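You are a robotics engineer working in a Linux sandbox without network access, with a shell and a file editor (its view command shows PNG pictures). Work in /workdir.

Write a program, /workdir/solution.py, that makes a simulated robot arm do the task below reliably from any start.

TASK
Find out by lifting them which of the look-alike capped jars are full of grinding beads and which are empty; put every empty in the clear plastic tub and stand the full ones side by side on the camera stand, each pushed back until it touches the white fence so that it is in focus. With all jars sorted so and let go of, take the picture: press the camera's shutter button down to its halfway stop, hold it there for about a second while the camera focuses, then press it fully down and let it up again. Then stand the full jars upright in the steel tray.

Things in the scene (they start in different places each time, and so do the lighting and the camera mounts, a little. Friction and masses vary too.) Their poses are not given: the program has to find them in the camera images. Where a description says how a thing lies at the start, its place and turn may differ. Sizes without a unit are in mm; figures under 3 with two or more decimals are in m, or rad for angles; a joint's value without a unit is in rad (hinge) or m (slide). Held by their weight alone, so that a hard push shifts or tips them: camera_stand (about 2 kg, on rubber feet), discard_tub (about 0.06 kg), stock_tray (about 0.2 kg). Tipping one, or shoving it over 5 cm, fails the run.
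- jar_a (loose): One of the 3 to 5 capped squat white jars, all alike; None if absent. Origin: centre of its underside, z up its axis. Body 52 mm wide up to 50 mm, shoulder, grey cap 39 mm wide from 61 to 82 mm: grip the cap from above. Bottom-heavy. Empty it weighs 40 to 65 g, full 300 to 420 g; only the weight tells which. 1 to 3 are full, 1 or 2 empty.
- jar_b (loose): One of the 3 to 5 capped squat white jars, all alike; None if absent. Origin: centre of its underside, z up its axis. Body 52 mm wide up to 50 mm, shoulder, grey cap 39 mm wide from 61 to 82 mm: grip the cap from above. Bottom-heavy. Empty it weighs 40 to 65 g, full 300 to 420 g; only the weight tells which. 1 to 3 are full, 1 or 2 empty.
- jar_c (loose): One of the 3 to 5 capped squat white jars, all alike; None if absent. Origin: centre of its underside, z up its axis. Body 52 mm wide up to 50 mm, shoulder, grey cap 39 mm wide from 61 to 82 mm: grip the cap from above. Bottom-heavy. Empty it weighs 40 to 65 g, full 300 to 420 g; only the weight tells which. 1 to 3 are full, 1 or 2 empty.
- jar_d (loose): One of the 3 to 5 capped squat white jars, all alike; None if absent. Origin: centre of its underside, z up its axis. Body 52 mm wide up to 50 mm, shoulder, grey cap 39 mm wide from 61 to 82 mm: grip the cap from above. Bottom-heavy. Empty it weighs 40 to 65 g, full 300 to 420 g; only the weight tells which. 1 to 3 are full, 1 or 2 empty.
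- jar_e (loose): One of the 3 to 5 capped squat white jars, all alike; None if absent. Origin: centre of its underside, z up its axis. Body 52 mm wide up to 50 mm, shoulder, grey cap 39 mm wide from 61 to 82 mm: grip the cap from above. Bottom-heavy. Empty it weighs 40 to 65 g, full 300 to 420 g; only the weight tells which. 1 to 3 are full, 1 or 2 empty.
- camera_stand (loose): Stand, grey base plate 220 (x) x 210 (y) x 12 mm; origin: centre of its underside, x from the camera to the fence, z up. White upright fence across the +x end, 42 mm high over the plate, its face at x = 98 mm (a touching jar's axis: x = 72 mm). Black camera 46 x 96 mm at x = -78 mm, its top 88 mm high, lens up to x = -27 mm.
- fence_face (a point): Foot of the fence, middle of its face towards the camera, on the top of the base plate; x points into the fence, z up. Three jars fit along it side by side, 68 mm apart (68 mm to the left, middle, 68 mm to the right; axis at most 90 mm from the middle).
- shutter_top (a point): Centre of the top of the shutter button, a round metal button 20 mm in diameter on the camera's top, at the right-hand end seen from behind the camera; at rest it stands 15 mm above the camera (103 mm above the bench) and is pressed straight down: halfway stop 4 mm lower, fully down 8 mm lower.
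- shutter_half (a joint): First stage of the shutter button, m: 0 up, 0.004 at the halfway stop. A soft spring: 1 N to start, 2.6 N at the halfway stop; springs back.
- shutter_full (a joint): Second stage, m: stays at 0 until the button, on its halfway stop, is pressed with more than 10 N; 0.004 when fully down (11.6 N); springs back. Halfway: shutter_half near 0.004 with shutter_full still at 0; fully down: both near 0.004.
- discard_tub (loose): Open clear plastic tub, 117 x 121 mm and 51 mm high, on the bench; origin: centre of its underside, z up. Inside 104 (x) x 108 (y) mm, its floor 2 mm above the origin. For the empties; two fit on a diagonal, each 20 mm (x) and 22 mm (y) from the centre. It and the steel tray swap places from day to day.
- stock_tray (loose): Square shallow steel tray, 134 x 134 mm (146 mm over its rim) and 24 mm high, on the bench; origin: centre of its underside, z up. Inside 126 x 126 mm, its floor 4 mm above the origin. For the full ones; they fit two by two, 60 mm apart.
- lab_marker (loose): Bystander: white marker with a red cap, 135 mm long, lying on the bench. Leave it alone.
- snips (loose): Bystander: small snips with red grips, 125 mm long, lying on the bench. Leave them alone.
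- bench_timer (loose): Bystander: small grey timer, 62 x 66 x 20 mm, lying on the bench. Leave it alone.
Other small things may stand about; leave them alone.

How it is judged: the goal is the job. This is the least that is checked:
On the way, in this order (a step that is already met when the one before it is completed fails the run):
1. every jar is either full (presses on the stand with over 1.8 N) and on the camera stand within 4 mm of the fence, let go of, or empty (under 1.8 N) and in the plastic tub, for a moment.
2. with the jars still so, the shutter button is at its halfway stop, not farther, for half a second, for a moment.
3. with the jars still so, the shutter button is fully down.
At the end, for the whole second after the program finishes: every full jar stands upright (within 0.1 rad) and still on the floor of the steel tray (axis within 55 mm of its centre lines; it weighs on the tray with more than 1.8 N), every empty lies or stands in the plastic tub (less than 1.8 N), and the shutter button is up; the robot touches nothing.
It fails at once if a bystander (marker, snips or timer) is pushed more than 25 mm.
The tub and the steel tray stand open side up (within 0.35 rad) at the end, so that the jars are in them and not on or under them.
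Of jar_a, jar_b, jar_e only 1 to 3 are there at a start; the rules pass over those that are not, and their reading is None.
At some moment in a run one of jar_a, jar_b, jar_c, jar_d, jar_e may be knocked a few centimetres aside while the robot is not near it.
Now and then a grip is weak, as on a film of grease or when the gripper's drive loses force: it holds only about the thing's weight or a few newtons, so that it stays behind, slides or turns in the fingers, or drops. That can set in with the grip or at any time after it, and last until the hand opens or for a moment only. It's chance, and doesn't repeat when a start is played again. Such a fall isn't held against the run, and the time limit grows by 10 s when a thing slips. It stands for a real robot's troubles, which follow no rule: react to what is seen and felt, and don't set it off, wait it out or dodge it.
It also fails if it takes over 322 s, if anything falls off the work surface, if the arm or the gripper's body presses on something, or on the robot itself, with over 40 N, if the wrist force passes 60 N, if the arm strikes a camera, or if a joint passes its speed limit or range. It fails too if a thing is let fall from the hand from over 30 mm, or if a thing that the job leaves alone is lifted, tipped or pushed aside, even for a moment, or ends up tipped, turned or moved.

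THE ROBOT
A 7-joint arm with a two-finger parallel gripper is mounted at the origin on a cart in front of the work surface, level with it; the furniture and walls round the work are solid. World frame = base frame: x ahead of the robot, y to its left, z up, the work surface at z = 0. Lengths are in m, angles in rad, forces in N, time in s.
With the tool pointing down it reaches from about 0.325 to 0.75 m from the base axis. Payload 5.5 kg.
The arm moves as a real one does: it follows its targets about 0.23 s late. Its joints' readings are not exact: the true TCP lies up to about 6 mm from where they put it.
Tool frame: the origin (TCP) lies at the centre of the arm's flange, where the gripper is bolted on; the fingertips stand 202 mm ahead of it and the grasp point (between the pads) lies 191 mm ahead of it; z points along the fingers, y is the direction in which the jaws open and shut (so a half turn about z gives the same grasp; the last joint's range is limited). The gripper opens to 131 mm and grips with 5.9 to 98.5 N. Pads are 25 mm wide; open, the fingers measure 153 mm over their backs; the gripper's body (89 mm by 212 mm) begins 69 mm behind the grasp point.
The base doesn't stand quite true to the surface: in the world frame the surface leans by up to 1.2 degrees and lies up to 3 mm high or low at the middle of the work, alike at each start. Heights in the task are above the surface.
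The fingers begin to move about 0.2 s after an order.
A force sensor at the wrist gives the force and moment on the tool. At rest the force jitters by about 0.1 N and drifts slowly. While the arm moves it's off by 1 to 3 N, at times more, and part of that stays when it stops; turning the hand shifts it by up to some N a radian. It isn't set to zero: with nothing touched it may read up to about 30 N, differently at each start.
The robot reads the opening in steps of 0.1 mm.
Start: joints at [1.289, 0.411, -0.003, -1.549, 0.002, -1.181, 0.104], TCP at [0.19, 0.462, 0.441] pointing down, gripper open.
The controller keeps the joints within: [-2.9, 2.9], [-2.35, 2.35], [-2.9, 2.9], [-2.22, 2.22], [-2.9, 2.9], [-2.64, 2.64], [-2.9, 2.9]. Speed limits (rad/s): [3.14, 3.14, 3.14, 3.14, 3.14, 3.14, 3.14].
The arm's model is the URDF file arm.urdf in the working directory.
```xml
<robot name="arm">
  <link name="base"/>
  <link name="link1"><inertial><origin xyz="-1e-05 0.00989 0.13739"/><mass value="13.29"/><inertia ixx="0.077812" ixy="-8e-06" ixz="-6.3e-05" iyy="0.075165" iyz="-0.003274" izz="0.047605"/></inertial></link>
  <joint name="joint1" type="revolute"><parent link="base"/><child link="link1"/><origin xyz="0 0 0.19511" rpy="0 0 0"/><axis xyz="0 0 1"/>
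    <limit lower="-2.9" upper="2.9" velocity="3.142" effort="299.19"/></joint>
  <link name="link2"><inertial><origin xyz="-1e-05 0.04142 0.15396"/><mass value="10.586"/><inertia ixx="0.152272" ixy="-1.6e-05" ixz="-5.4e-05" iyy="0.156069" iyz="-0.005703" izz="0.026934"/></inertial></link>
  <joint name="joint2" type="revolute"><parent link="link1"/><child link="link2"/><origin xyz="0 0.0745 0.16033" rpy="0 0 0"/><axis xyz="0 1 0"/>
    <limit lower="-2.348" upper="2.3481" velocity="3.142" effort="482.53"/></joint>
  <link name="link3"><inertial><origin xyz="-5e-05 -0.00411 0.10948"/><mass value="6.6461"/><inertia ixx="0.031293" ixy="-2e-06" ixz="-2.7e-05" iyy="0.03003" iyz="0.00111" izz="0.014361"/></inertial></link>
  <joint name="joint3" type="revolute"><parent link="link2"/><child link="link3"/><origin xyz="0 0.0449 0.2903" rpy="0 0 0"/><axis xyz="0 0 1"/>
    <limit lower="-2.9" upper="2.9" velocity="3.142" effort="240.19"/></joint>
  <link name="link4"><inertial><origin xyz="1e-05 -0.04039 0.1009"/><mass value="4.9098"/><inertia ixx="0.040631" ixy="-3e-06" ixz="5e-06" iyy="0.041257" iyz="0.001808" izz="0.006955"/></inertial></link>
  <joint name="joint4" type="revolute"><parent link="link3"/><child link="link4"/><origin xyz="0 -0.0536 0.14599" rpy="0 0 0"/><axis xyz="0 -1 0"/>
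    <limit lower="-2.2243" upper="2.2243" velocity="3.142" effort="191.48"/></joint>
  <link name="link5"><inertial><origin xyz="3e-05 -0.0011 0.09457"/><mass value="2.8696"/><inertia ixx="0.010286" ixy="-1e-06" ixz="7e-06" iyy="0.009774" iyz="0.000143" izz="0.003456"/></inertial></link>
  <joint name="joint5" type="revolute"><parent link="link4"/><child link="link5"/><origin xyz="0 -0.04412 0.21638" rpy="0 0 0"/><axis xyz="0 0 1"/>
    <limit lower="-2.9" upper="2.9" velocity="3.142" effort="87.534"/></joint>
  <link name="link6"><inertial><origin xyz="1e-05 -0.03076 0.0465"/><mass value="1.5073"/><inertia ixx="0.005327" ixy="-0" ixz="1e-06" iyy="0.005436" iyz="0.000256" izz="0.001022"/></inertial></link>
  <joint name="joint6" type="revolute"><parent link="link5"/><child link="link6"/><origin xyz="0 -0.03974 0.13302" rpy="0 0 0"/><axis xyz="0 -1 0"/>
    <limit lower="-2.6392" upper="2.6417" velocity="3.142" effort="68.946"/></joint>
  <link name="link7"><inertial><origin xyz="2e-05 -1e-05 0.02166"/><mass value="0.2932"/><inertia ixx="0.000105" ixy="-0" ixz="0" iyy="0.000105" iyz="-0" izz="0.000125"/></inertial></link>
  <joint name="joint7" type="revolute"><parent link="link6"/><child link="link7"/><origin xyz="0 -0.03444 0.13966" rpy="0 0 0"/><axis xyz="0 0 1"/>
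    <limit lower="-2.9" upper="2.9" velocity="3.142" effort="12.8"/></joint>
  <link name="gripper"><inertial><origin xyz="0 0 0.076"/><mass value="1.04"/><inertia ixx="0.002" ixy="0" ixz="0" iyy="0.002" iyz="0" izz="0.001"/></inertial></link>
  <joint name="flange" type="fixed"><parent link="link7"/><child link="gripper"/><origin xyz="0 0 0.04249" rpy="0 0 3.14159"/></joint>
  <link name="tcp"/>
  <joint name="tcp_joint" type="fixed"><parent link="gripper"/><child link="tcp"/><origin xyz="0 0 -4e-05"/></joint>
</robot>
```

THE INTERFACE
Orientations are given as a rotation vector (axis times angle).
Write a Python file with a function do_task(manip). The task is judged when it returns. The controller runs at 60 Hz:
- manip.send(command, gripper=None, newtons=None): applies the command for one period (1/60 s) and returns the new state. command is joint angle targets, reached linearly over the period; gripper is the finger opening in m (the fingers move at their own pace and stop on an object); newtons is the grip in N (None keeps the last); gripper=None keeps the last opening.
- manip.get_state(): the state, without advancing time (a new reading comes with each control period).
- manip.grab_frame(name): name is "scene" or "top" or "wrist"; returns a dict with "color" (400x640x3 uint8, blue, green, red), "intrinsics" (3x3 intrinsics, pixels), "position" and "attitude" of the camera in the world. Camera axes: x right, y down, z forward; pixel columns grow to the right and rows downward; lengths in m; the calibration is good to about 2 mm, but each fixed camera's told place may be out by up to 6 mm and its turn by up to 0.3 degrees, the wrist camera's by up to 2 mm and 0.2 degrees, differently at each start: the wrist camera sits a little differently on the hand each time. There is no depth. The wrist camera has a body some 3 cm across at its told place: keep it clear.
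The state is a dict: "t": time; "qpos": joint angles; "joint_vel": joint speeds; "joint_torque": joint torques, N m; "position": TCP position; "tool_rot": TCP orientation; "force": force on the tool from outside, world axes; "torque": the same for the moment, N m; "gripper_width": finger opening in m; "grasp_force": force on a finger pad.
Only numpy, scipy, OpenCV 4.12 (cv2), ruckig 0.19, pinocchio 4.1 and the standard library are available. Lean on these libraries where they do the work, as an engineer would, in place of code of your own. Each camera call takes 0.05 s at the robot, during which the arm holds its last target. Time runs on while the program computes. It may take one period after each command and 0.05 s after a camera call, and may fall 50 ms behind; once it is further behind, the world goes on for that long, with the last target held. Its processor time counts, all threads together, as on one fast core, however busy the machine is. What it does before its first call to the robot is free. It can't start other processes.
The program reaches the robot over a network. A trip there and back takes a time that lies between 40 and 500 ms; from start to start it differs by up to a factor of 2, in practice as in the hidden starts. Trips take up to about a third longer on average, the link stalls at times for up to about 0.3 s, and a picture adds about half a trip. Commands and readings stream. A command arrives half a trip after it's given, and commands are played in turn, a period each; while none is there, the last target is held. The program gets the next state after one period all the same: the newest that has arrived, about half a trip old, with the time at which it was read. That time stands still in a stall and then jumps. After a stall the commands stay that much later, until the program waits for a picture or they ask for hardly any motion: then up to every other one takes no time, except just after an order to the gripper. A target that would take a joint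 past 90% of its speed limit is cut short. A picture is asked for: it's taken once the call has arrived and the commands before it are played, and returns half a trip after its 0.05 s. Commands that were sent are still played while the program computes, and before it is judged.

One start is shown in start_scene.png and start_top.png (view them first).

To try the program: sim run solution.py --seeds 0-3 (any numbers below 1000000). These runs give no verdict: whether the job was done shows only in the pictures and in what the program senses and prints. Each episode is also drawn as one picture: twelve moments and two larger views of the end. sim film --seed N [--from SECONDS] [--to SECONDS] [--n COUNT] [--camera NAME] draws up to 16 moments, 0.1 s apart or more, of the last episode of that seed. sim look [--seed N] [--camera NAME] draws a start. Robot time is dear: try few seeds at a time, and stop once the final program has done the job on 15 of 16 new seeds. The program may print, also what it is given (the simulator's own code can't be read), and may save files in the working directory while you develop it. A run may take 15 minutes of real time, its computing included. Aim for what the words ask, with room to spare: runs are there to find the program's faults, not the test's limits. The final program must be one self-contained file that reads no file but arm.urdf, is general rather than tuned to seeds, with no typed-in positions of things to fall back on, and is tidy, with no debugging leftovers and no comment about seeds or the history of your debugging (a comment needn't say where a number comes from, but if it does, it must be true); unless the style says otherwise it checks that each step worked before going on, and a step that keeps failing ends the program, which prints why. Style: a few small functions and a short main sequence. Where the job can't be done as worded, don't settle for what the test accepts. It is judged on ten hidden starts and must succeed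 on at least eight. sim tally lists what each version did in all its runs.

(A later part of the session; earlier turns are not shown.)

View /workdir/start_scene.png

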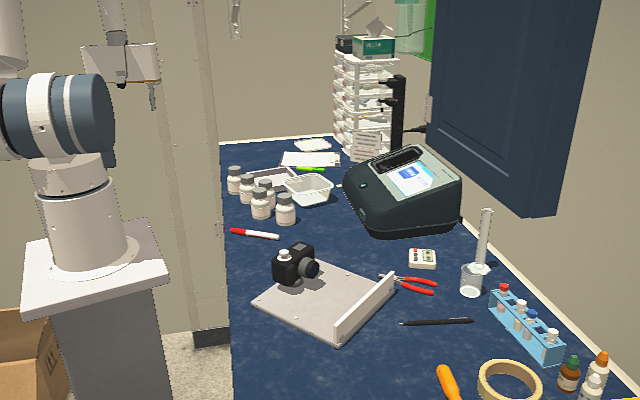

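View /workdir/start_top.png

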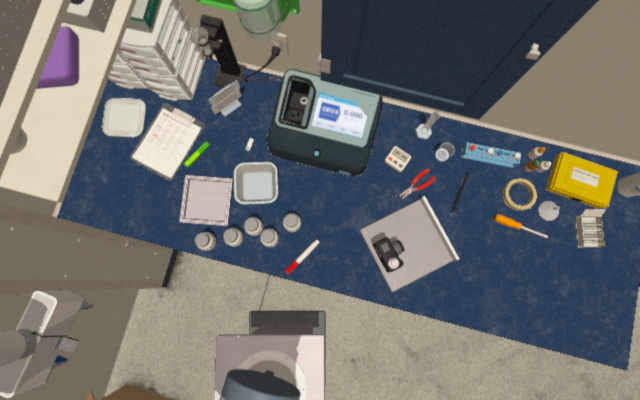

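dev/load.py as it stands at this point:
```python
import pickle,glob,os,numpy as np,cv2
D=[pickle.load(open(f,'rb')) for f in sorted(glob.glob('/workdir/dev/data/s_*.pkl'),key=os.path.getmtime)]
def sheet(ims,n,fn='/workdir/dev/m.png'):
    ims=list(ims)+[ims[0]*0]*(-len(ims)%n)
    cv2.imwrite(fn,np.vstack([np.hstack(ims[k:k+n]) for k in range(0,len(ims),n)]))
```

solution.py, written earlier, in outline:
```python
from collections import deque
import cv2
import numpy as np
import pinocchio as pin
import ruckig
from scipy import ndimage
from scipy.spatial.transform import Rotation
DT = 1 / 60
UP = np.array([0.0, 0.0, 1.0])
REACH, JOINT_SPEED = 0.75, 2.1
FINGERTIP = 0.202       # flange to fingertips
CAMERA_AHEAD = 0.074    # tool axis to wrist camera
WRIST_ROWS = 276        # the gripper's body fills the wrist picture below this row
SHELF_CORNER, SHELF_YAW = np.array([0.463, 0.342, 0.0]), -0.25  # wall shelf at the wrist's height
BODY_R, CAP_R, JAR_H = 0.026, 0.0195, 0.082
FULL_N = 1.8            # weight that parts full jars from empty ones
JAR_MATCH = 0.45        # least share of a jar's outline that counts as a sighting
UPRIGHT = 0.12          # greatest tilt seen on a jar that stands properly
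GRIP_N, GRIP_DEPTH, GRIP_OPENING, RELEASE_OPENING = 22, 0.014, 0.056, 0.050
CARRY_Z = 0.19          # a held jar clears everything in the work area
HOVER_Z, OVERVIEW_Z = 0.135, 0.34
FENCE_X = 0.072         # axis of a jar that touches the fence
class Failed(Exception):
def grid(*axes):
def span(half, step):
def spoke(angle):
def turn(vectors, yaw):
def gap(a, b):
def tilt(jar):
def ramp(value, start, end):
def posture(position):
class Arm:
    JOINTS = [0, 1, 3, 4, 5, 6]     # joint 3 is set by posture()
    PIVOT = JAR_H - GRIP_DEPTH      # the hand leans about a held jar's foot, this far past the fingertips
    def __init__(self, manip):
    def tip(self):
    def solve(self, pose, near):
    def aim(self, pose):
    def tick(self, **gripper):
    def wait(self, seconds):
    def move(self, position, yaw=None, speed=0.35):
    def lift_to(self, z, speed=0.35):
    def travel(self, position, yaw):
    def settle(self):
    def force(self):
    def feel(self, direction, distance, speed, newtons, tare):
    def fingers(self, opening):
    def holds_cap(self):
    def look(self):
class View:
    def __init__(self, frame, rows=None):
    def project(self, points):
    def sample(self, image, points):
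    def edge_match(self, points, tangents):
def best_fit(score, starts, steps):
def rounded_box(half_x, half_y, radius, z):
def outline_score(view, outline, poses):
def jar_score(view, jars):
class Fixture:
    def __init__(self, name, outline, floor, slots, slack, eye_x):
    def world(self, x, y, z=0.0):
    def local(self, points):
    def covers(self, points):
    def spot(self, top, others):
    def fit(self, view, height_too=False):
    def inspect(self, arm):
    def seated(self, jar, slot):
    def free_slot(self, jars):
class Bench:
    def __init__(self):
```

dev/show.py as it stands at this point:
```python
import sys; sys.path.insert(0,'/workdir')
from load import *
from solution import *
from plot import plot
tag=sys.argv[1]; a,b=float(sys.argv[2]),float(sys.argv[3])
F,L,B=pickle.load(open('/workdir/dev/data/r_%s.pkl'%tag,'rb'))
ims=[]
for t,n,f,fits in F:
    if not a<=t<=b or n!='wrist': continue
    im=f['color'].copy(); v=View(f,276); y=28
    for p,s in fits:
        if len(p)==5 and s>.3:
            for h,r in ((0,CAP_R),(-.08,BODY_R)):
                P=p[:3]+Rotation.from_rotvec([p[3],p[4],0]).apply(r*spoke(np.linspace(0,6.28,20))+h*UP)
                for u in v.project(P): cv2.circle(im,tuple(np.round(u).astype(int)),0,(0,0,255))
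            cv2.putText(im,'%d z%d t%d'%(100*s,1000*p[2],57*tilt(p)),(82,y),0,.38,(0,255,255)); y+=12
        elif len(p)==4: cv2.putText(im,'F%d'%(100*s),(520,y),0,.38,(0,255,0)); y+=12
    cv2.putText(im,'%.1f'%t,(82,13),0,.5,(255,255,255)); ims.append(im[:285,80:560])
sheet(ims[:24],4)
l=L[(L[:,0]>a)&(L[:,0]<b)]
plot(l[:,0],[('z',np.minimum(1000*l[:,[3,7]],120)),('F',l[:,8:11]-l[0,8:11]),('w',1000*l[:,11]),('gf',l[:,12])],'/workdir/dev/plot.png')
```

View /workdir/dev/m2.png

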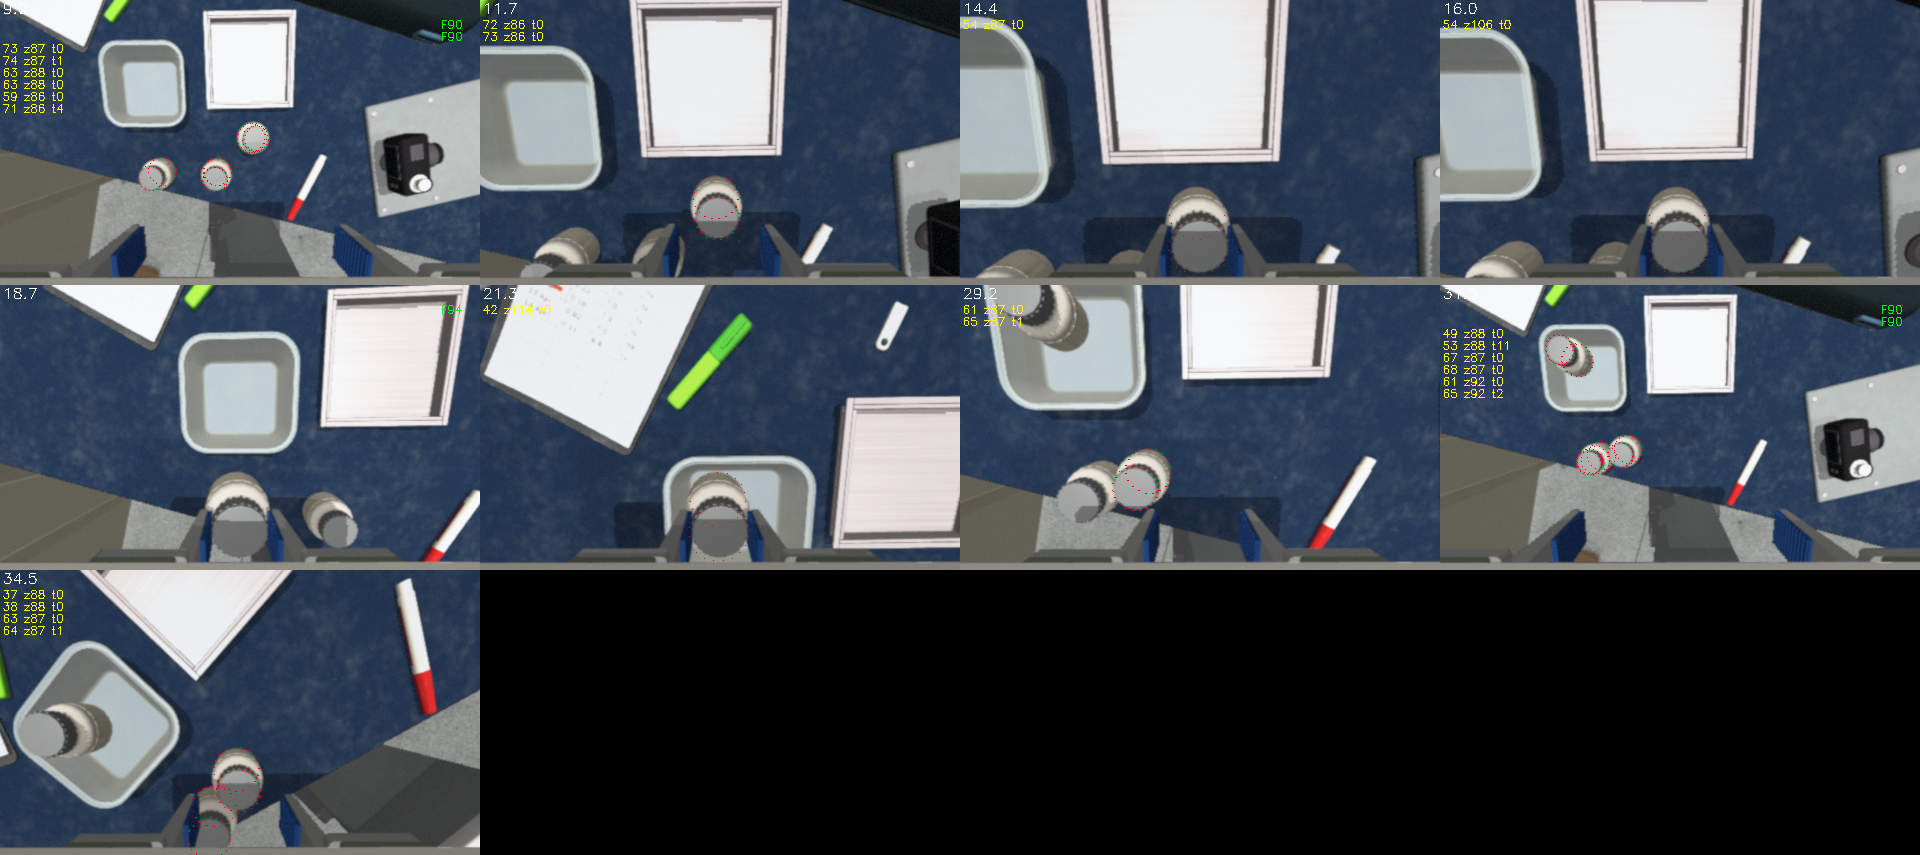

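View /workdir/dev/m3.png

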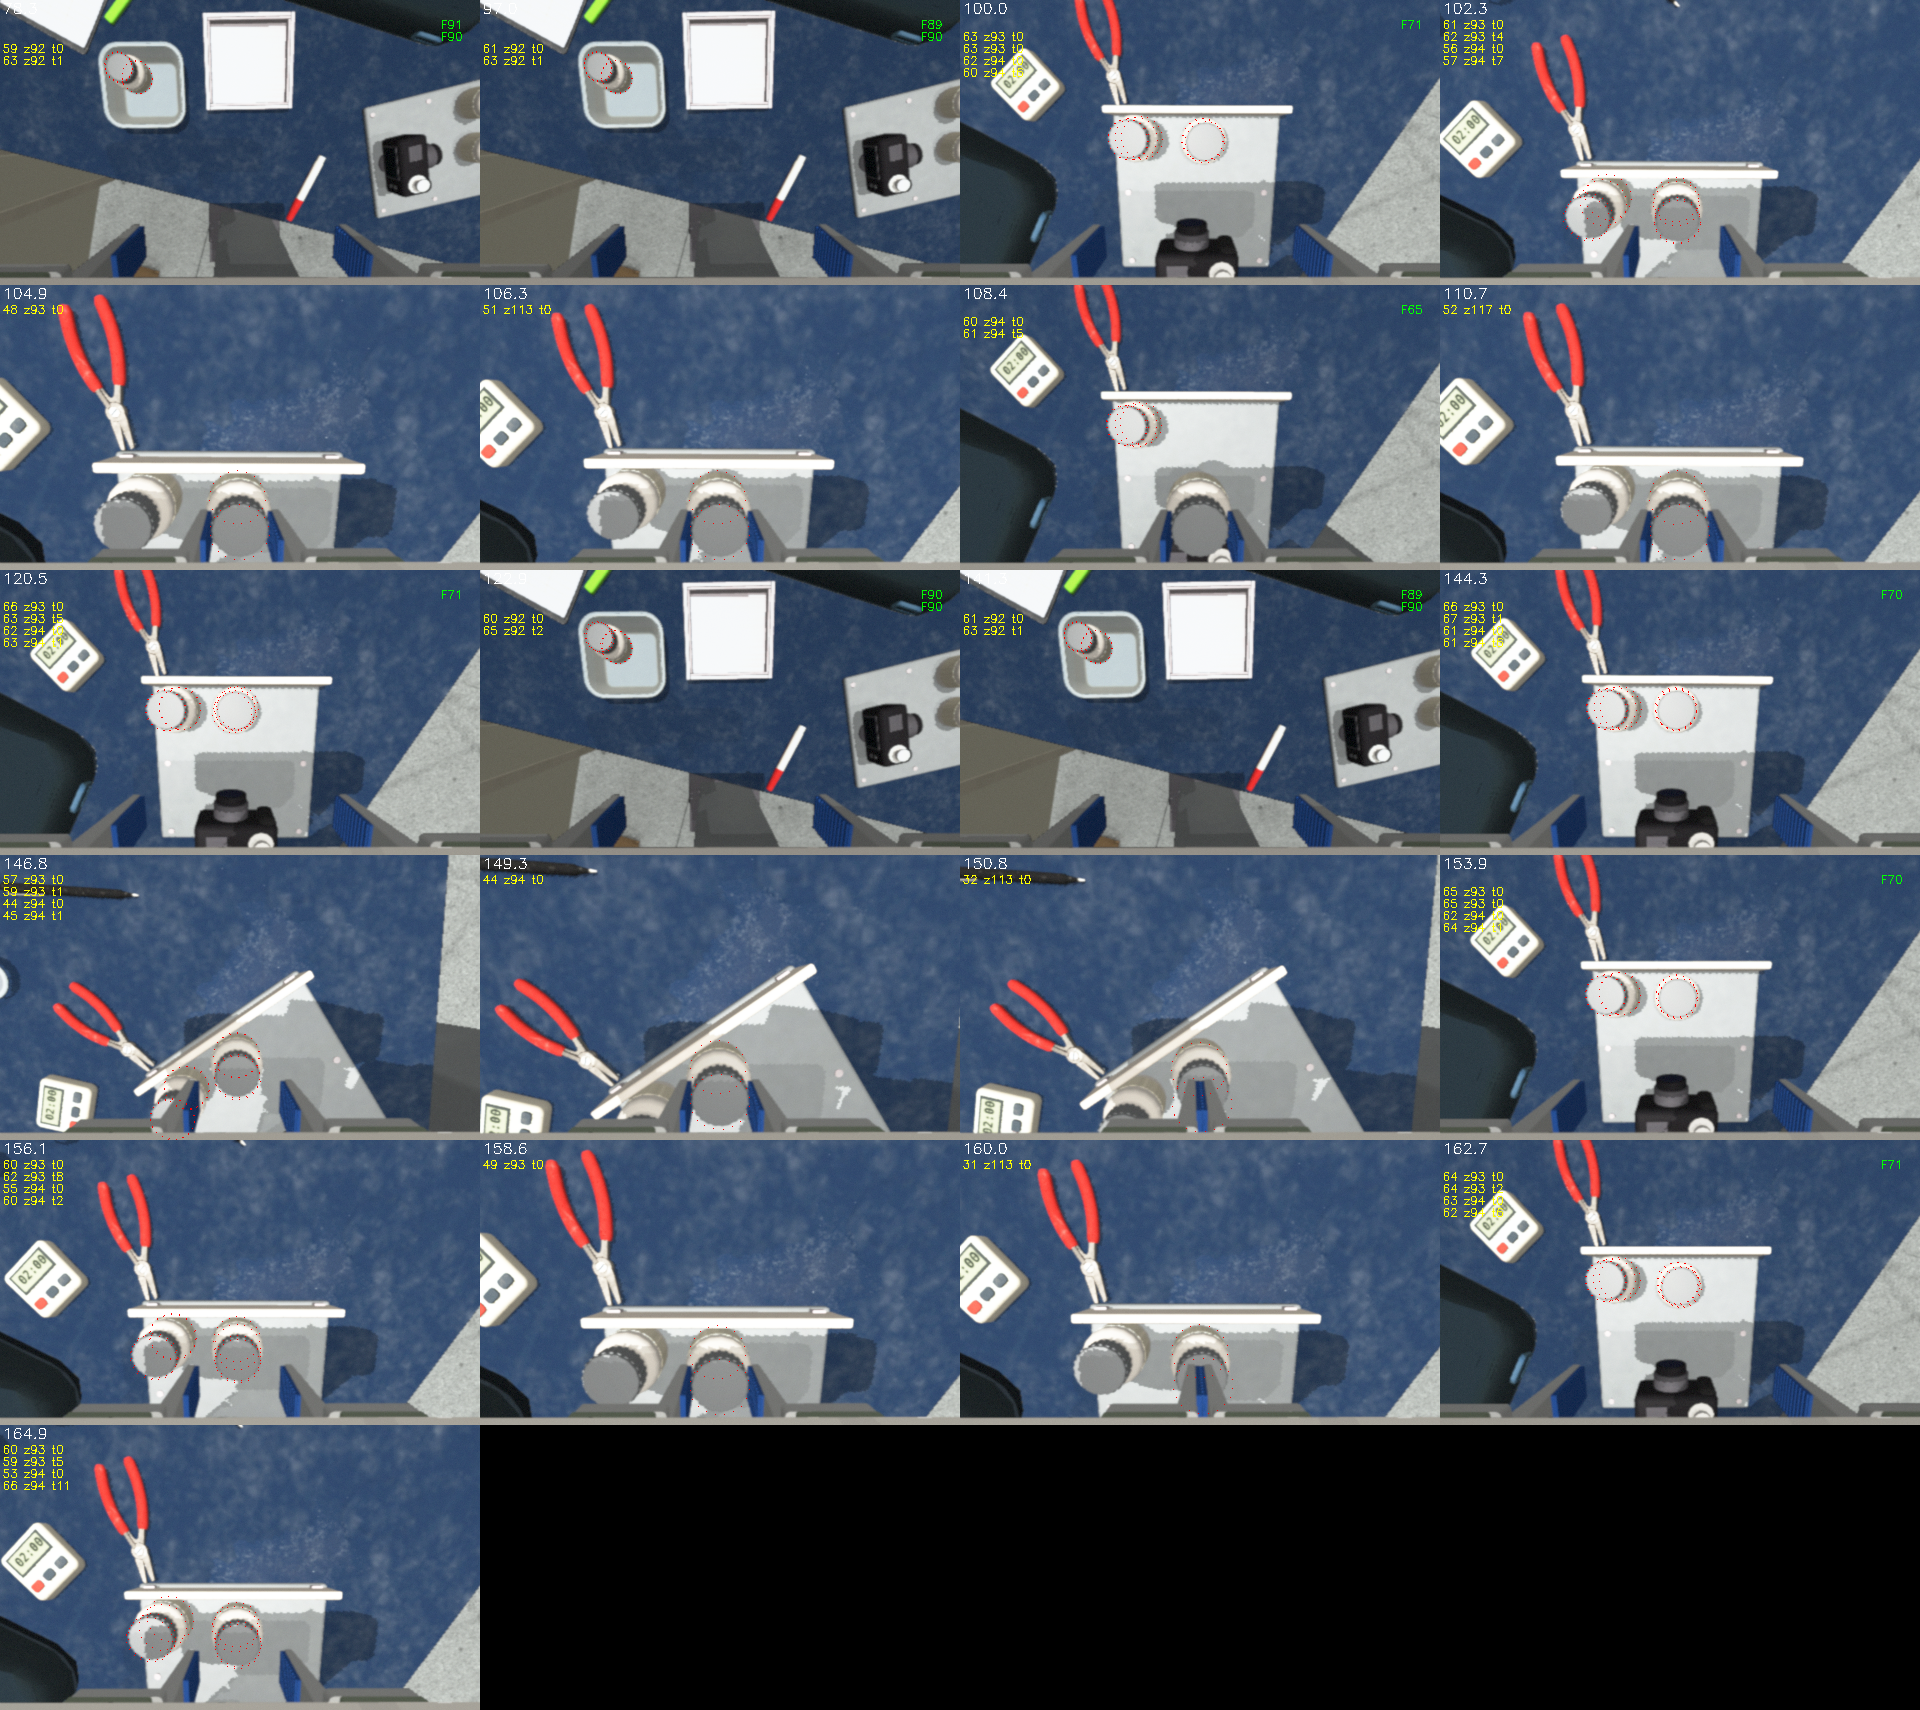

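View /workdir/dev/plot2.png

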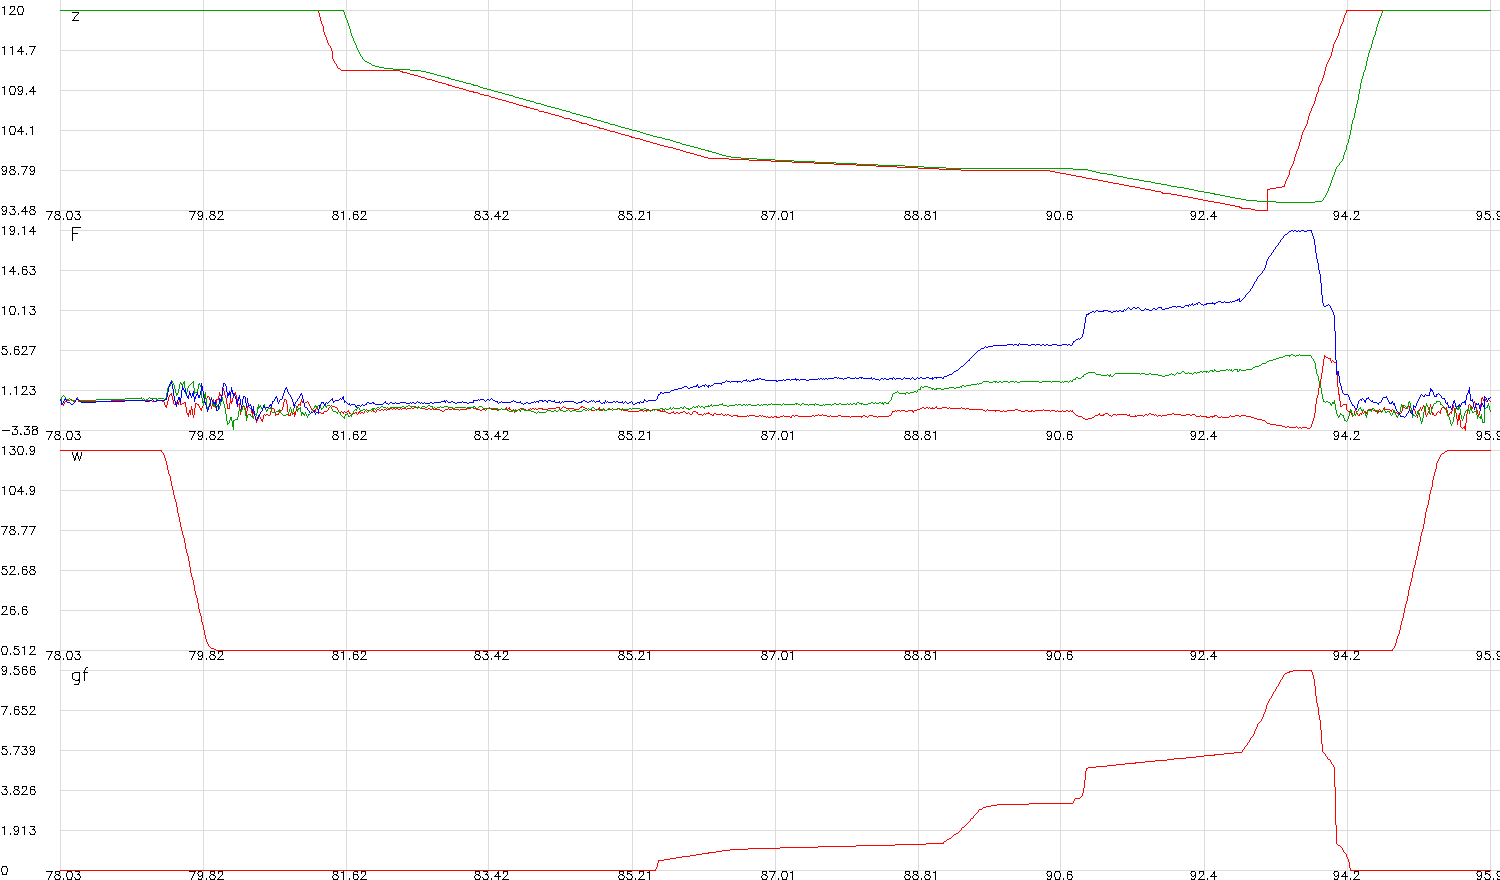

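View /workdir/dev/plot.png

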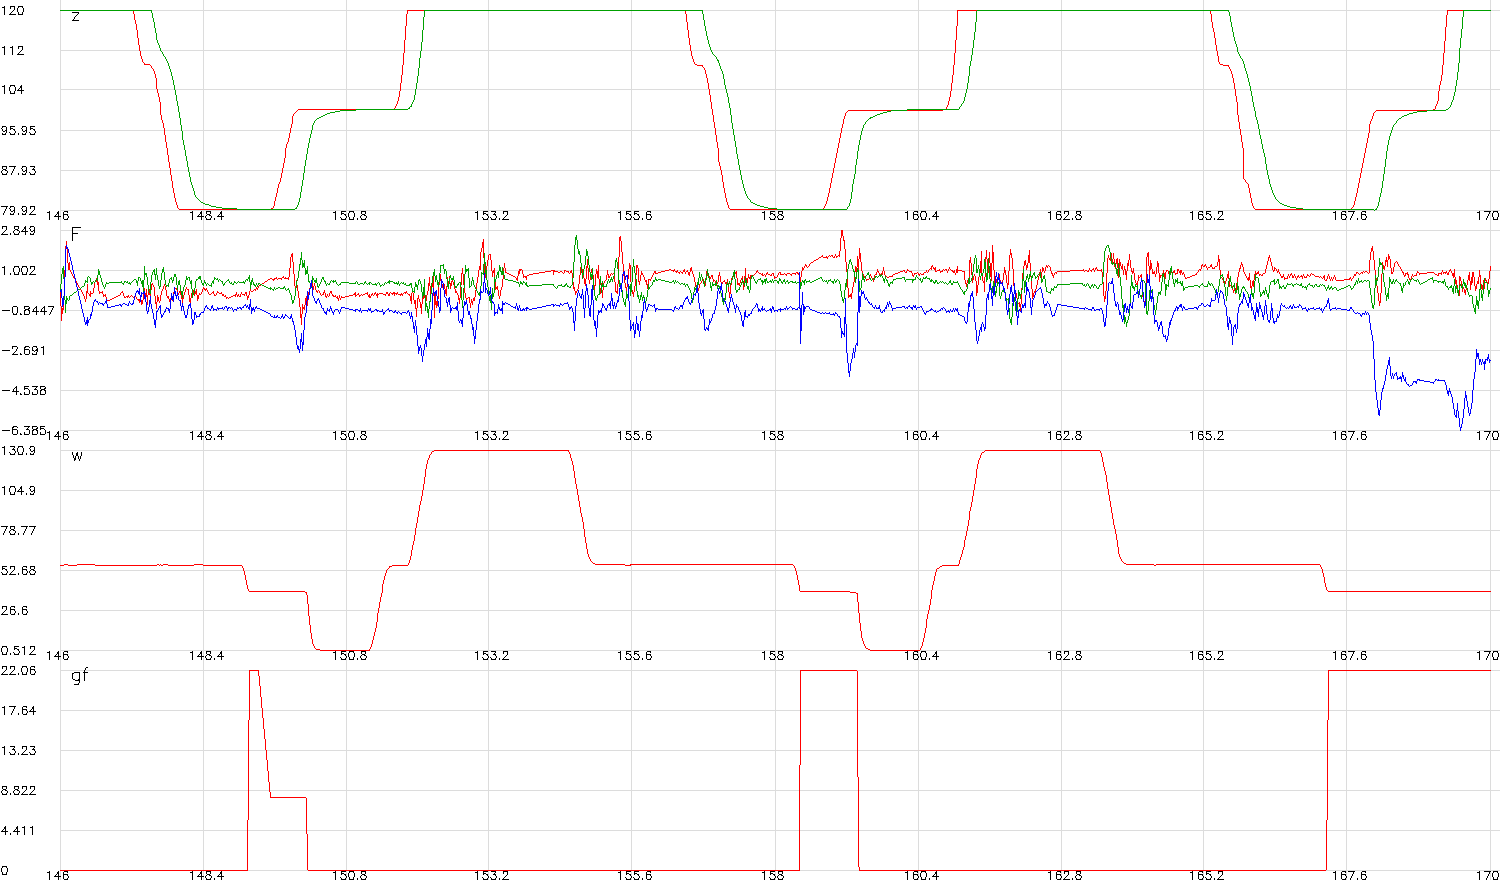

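```bash
cd /workdir/dev; cat > t9.py <<'E'
import sys; sys.path.insert(0,'/workdir')
from load import *
from solution import *
np.set_printoptions(precision=1,suppress=True,linewidth=170)
ims=[]
for tag in sys.argv[1:]:
    F,L,B=pickle.load(open('data/r_%s.pkl'%tag,'rb')); b=Bench(); b.plane=B['plane']
    for fx,p in zip(b.fixtures,B['poses']): fx.pose=p
    n=0
    for t,nm,f,fits in F:
        if nm=='wrist' and fits and len(fits[0][0])==4 and gap(fits[0][0],b.stand.pose)<.02:
            p=fits[0][0]; d=1000*turn(p[:3]-B['poses'][0][:3],-p[3]); b.stand.pose=p
            js=[(j,s) for j,s in fits[1:] if len(j)==5 and s>.45 and tilt(j)==0]
            print(tag,'%.0f'%t,d,'%.1f'%(1000*(p[3]-B['poses'][0][3])),[(b.stand.local(j)[:2]*1000,round(s,2)) for j,s in js])
            if len(js)>=1 and n<2 and t>60:
                n+=1; v=View(f,276); P=grid(np.linspace(.13,.03,400),np.linspace(.115,-.115,920),[.056]); P=p[:3]+turn(P,p[3])
                im=v.sample(f['color'],P.reshape(400,920,3)); im[[128,88],::3]=(0,0,255); ims.append(im)
sheet(ims[:8],2)
E
python3 t9.py 289d3b 531019 4b5e74 444639 | sed 's/np.float64//g;s/array//g'
```

View /workdir/dev/m.png

```text
289d3b 7 [-0.3 -0.1  0. ] 0.0 []
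289d3b 19 [-0.3 -0.1  0. ] 0.0 []
289d3b 57 [-0.3 -0.1  0. ] 0.0 [(([71.1, -0.2]), (0.47))]
289d3b 97 [-0.2  0.1  0. ] 0.0 [(([70.2, 67.5]), (0.62))]
289d3b 110 [ 0. -0.  0.] 0.0 [(([70. , 67.6]), (0.62))]
289d3b 119 [-0.6 -0.1  0. ] 0.0 [(([70.3, 67.8]), (0.61))]
289d3b 130 [ 0. -0.  0.] 0.0 [(([69.3, -0.6]), (0.49)), (([69.9, 70.9]), (0.64))]
289d3b 154 [-0.2  0.1  0. ] -3.7 [(([72.4,  0.1]), (0.46)), (([69.7, 71.1]), (0.62))]
289d3b 186 [ 0. -0.  0.] 0.0 [(([69.6, -0.4]), (0.47))]
289d3b 202 [-0.2  0.1  0. ] -3.7 [(([66.9,  3.8]), (0.52))]
289d3b 225 [0. 0. 0.] 0.0 []
531019 7 [-0.4 -0.3  0. ] 0.0 []
531019 18 [ 0.2 -0.1  0. ] 0.0 []
531019 69 [ 0. -0.  0.] 0.0 [(([72. , -0.2]), (0.6))]
531019 90 [ 0.2 -0.1  0. ] 0.0 [(([71.9,  0.1]), (0.63)), (([71.3, 67.8]), (0.61))]
531019 122 [-0.1 -0.2  0. ] 0.0 [(([ 71.5, -68.4]), (0.63)), (([72.2,  0.2]), (0.6)), (([71.6, 67.9]), (0.62))]
531019 142 [ 0.4 -0.2  0. ] 3.8 [(([ 70.4, -68.6]), (0.63)), (([71.6, -0.2]), (0.6)), (([71.7, 67.7]), (0.6))]
531019 203 [0. 0. 0.] 0.0 []
4b5e74 7 [-0.4 -0.4  0. ] -3.7 []
4b5e74 53 [ 0. -0.  0.] -3.7 []
4b5e74 65 [ 0.5 -0.1  0. ] -3.7 [(([70.5,  0.5]), (0.62))]
4b5e74 88 [ 0. -0.  0.] -3.7 [(([71.1,  0.6]), (0.62))]
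4b5e74 110 [0. 0. 0.] 0.0 []
444639 7 [-1. -0.  0.] 0.0 []
444639 42 [-0.5  0.1  0. ] -3.7 []
444639 64 [-0.5  0.1  0. ] -3.7 [(([70.3,  0.4]), (0.65))]
444639 76 [-0.4  0.4  0. ] -3.7 [(([69., -8.]), (0.65)), (([71.4, 68.8]), (0.62))]
444639 100 [-0.2  0.3  0. ] 0.0 [(([68.8, -8. ]), (0.63)), (([71.3, 68.1]), (0.63))]
444639 108 [-0.7  0.4  0. ] 0.0 [(([72.4, 68.3]), (0.61))]
444639 120 [-0.2  0.3  0. ] 0.0 [(([71.2,  0.7]), (0.66)), (([71.5, 69.6]), (0.63))]
444639 144 [-0.2  0.1  0. ] -3.7 [(([71. ,  1.3]), (0.66)), (([71.2, 70.1]), (0.62))]
444639 154 [-0.4  0.4  0. ] -3.7 [(([68.5, -1.5]), (0.65)), (([71.4, 69.8]), (0.63))]
444639 163 [ 0. -0.  0.] -3.7 [(([65.4, -3.8]), (0.64)), (([70.9, 69.9]), (0.64))]
444639 203 [0. 0. 0.] 0.0 []
```

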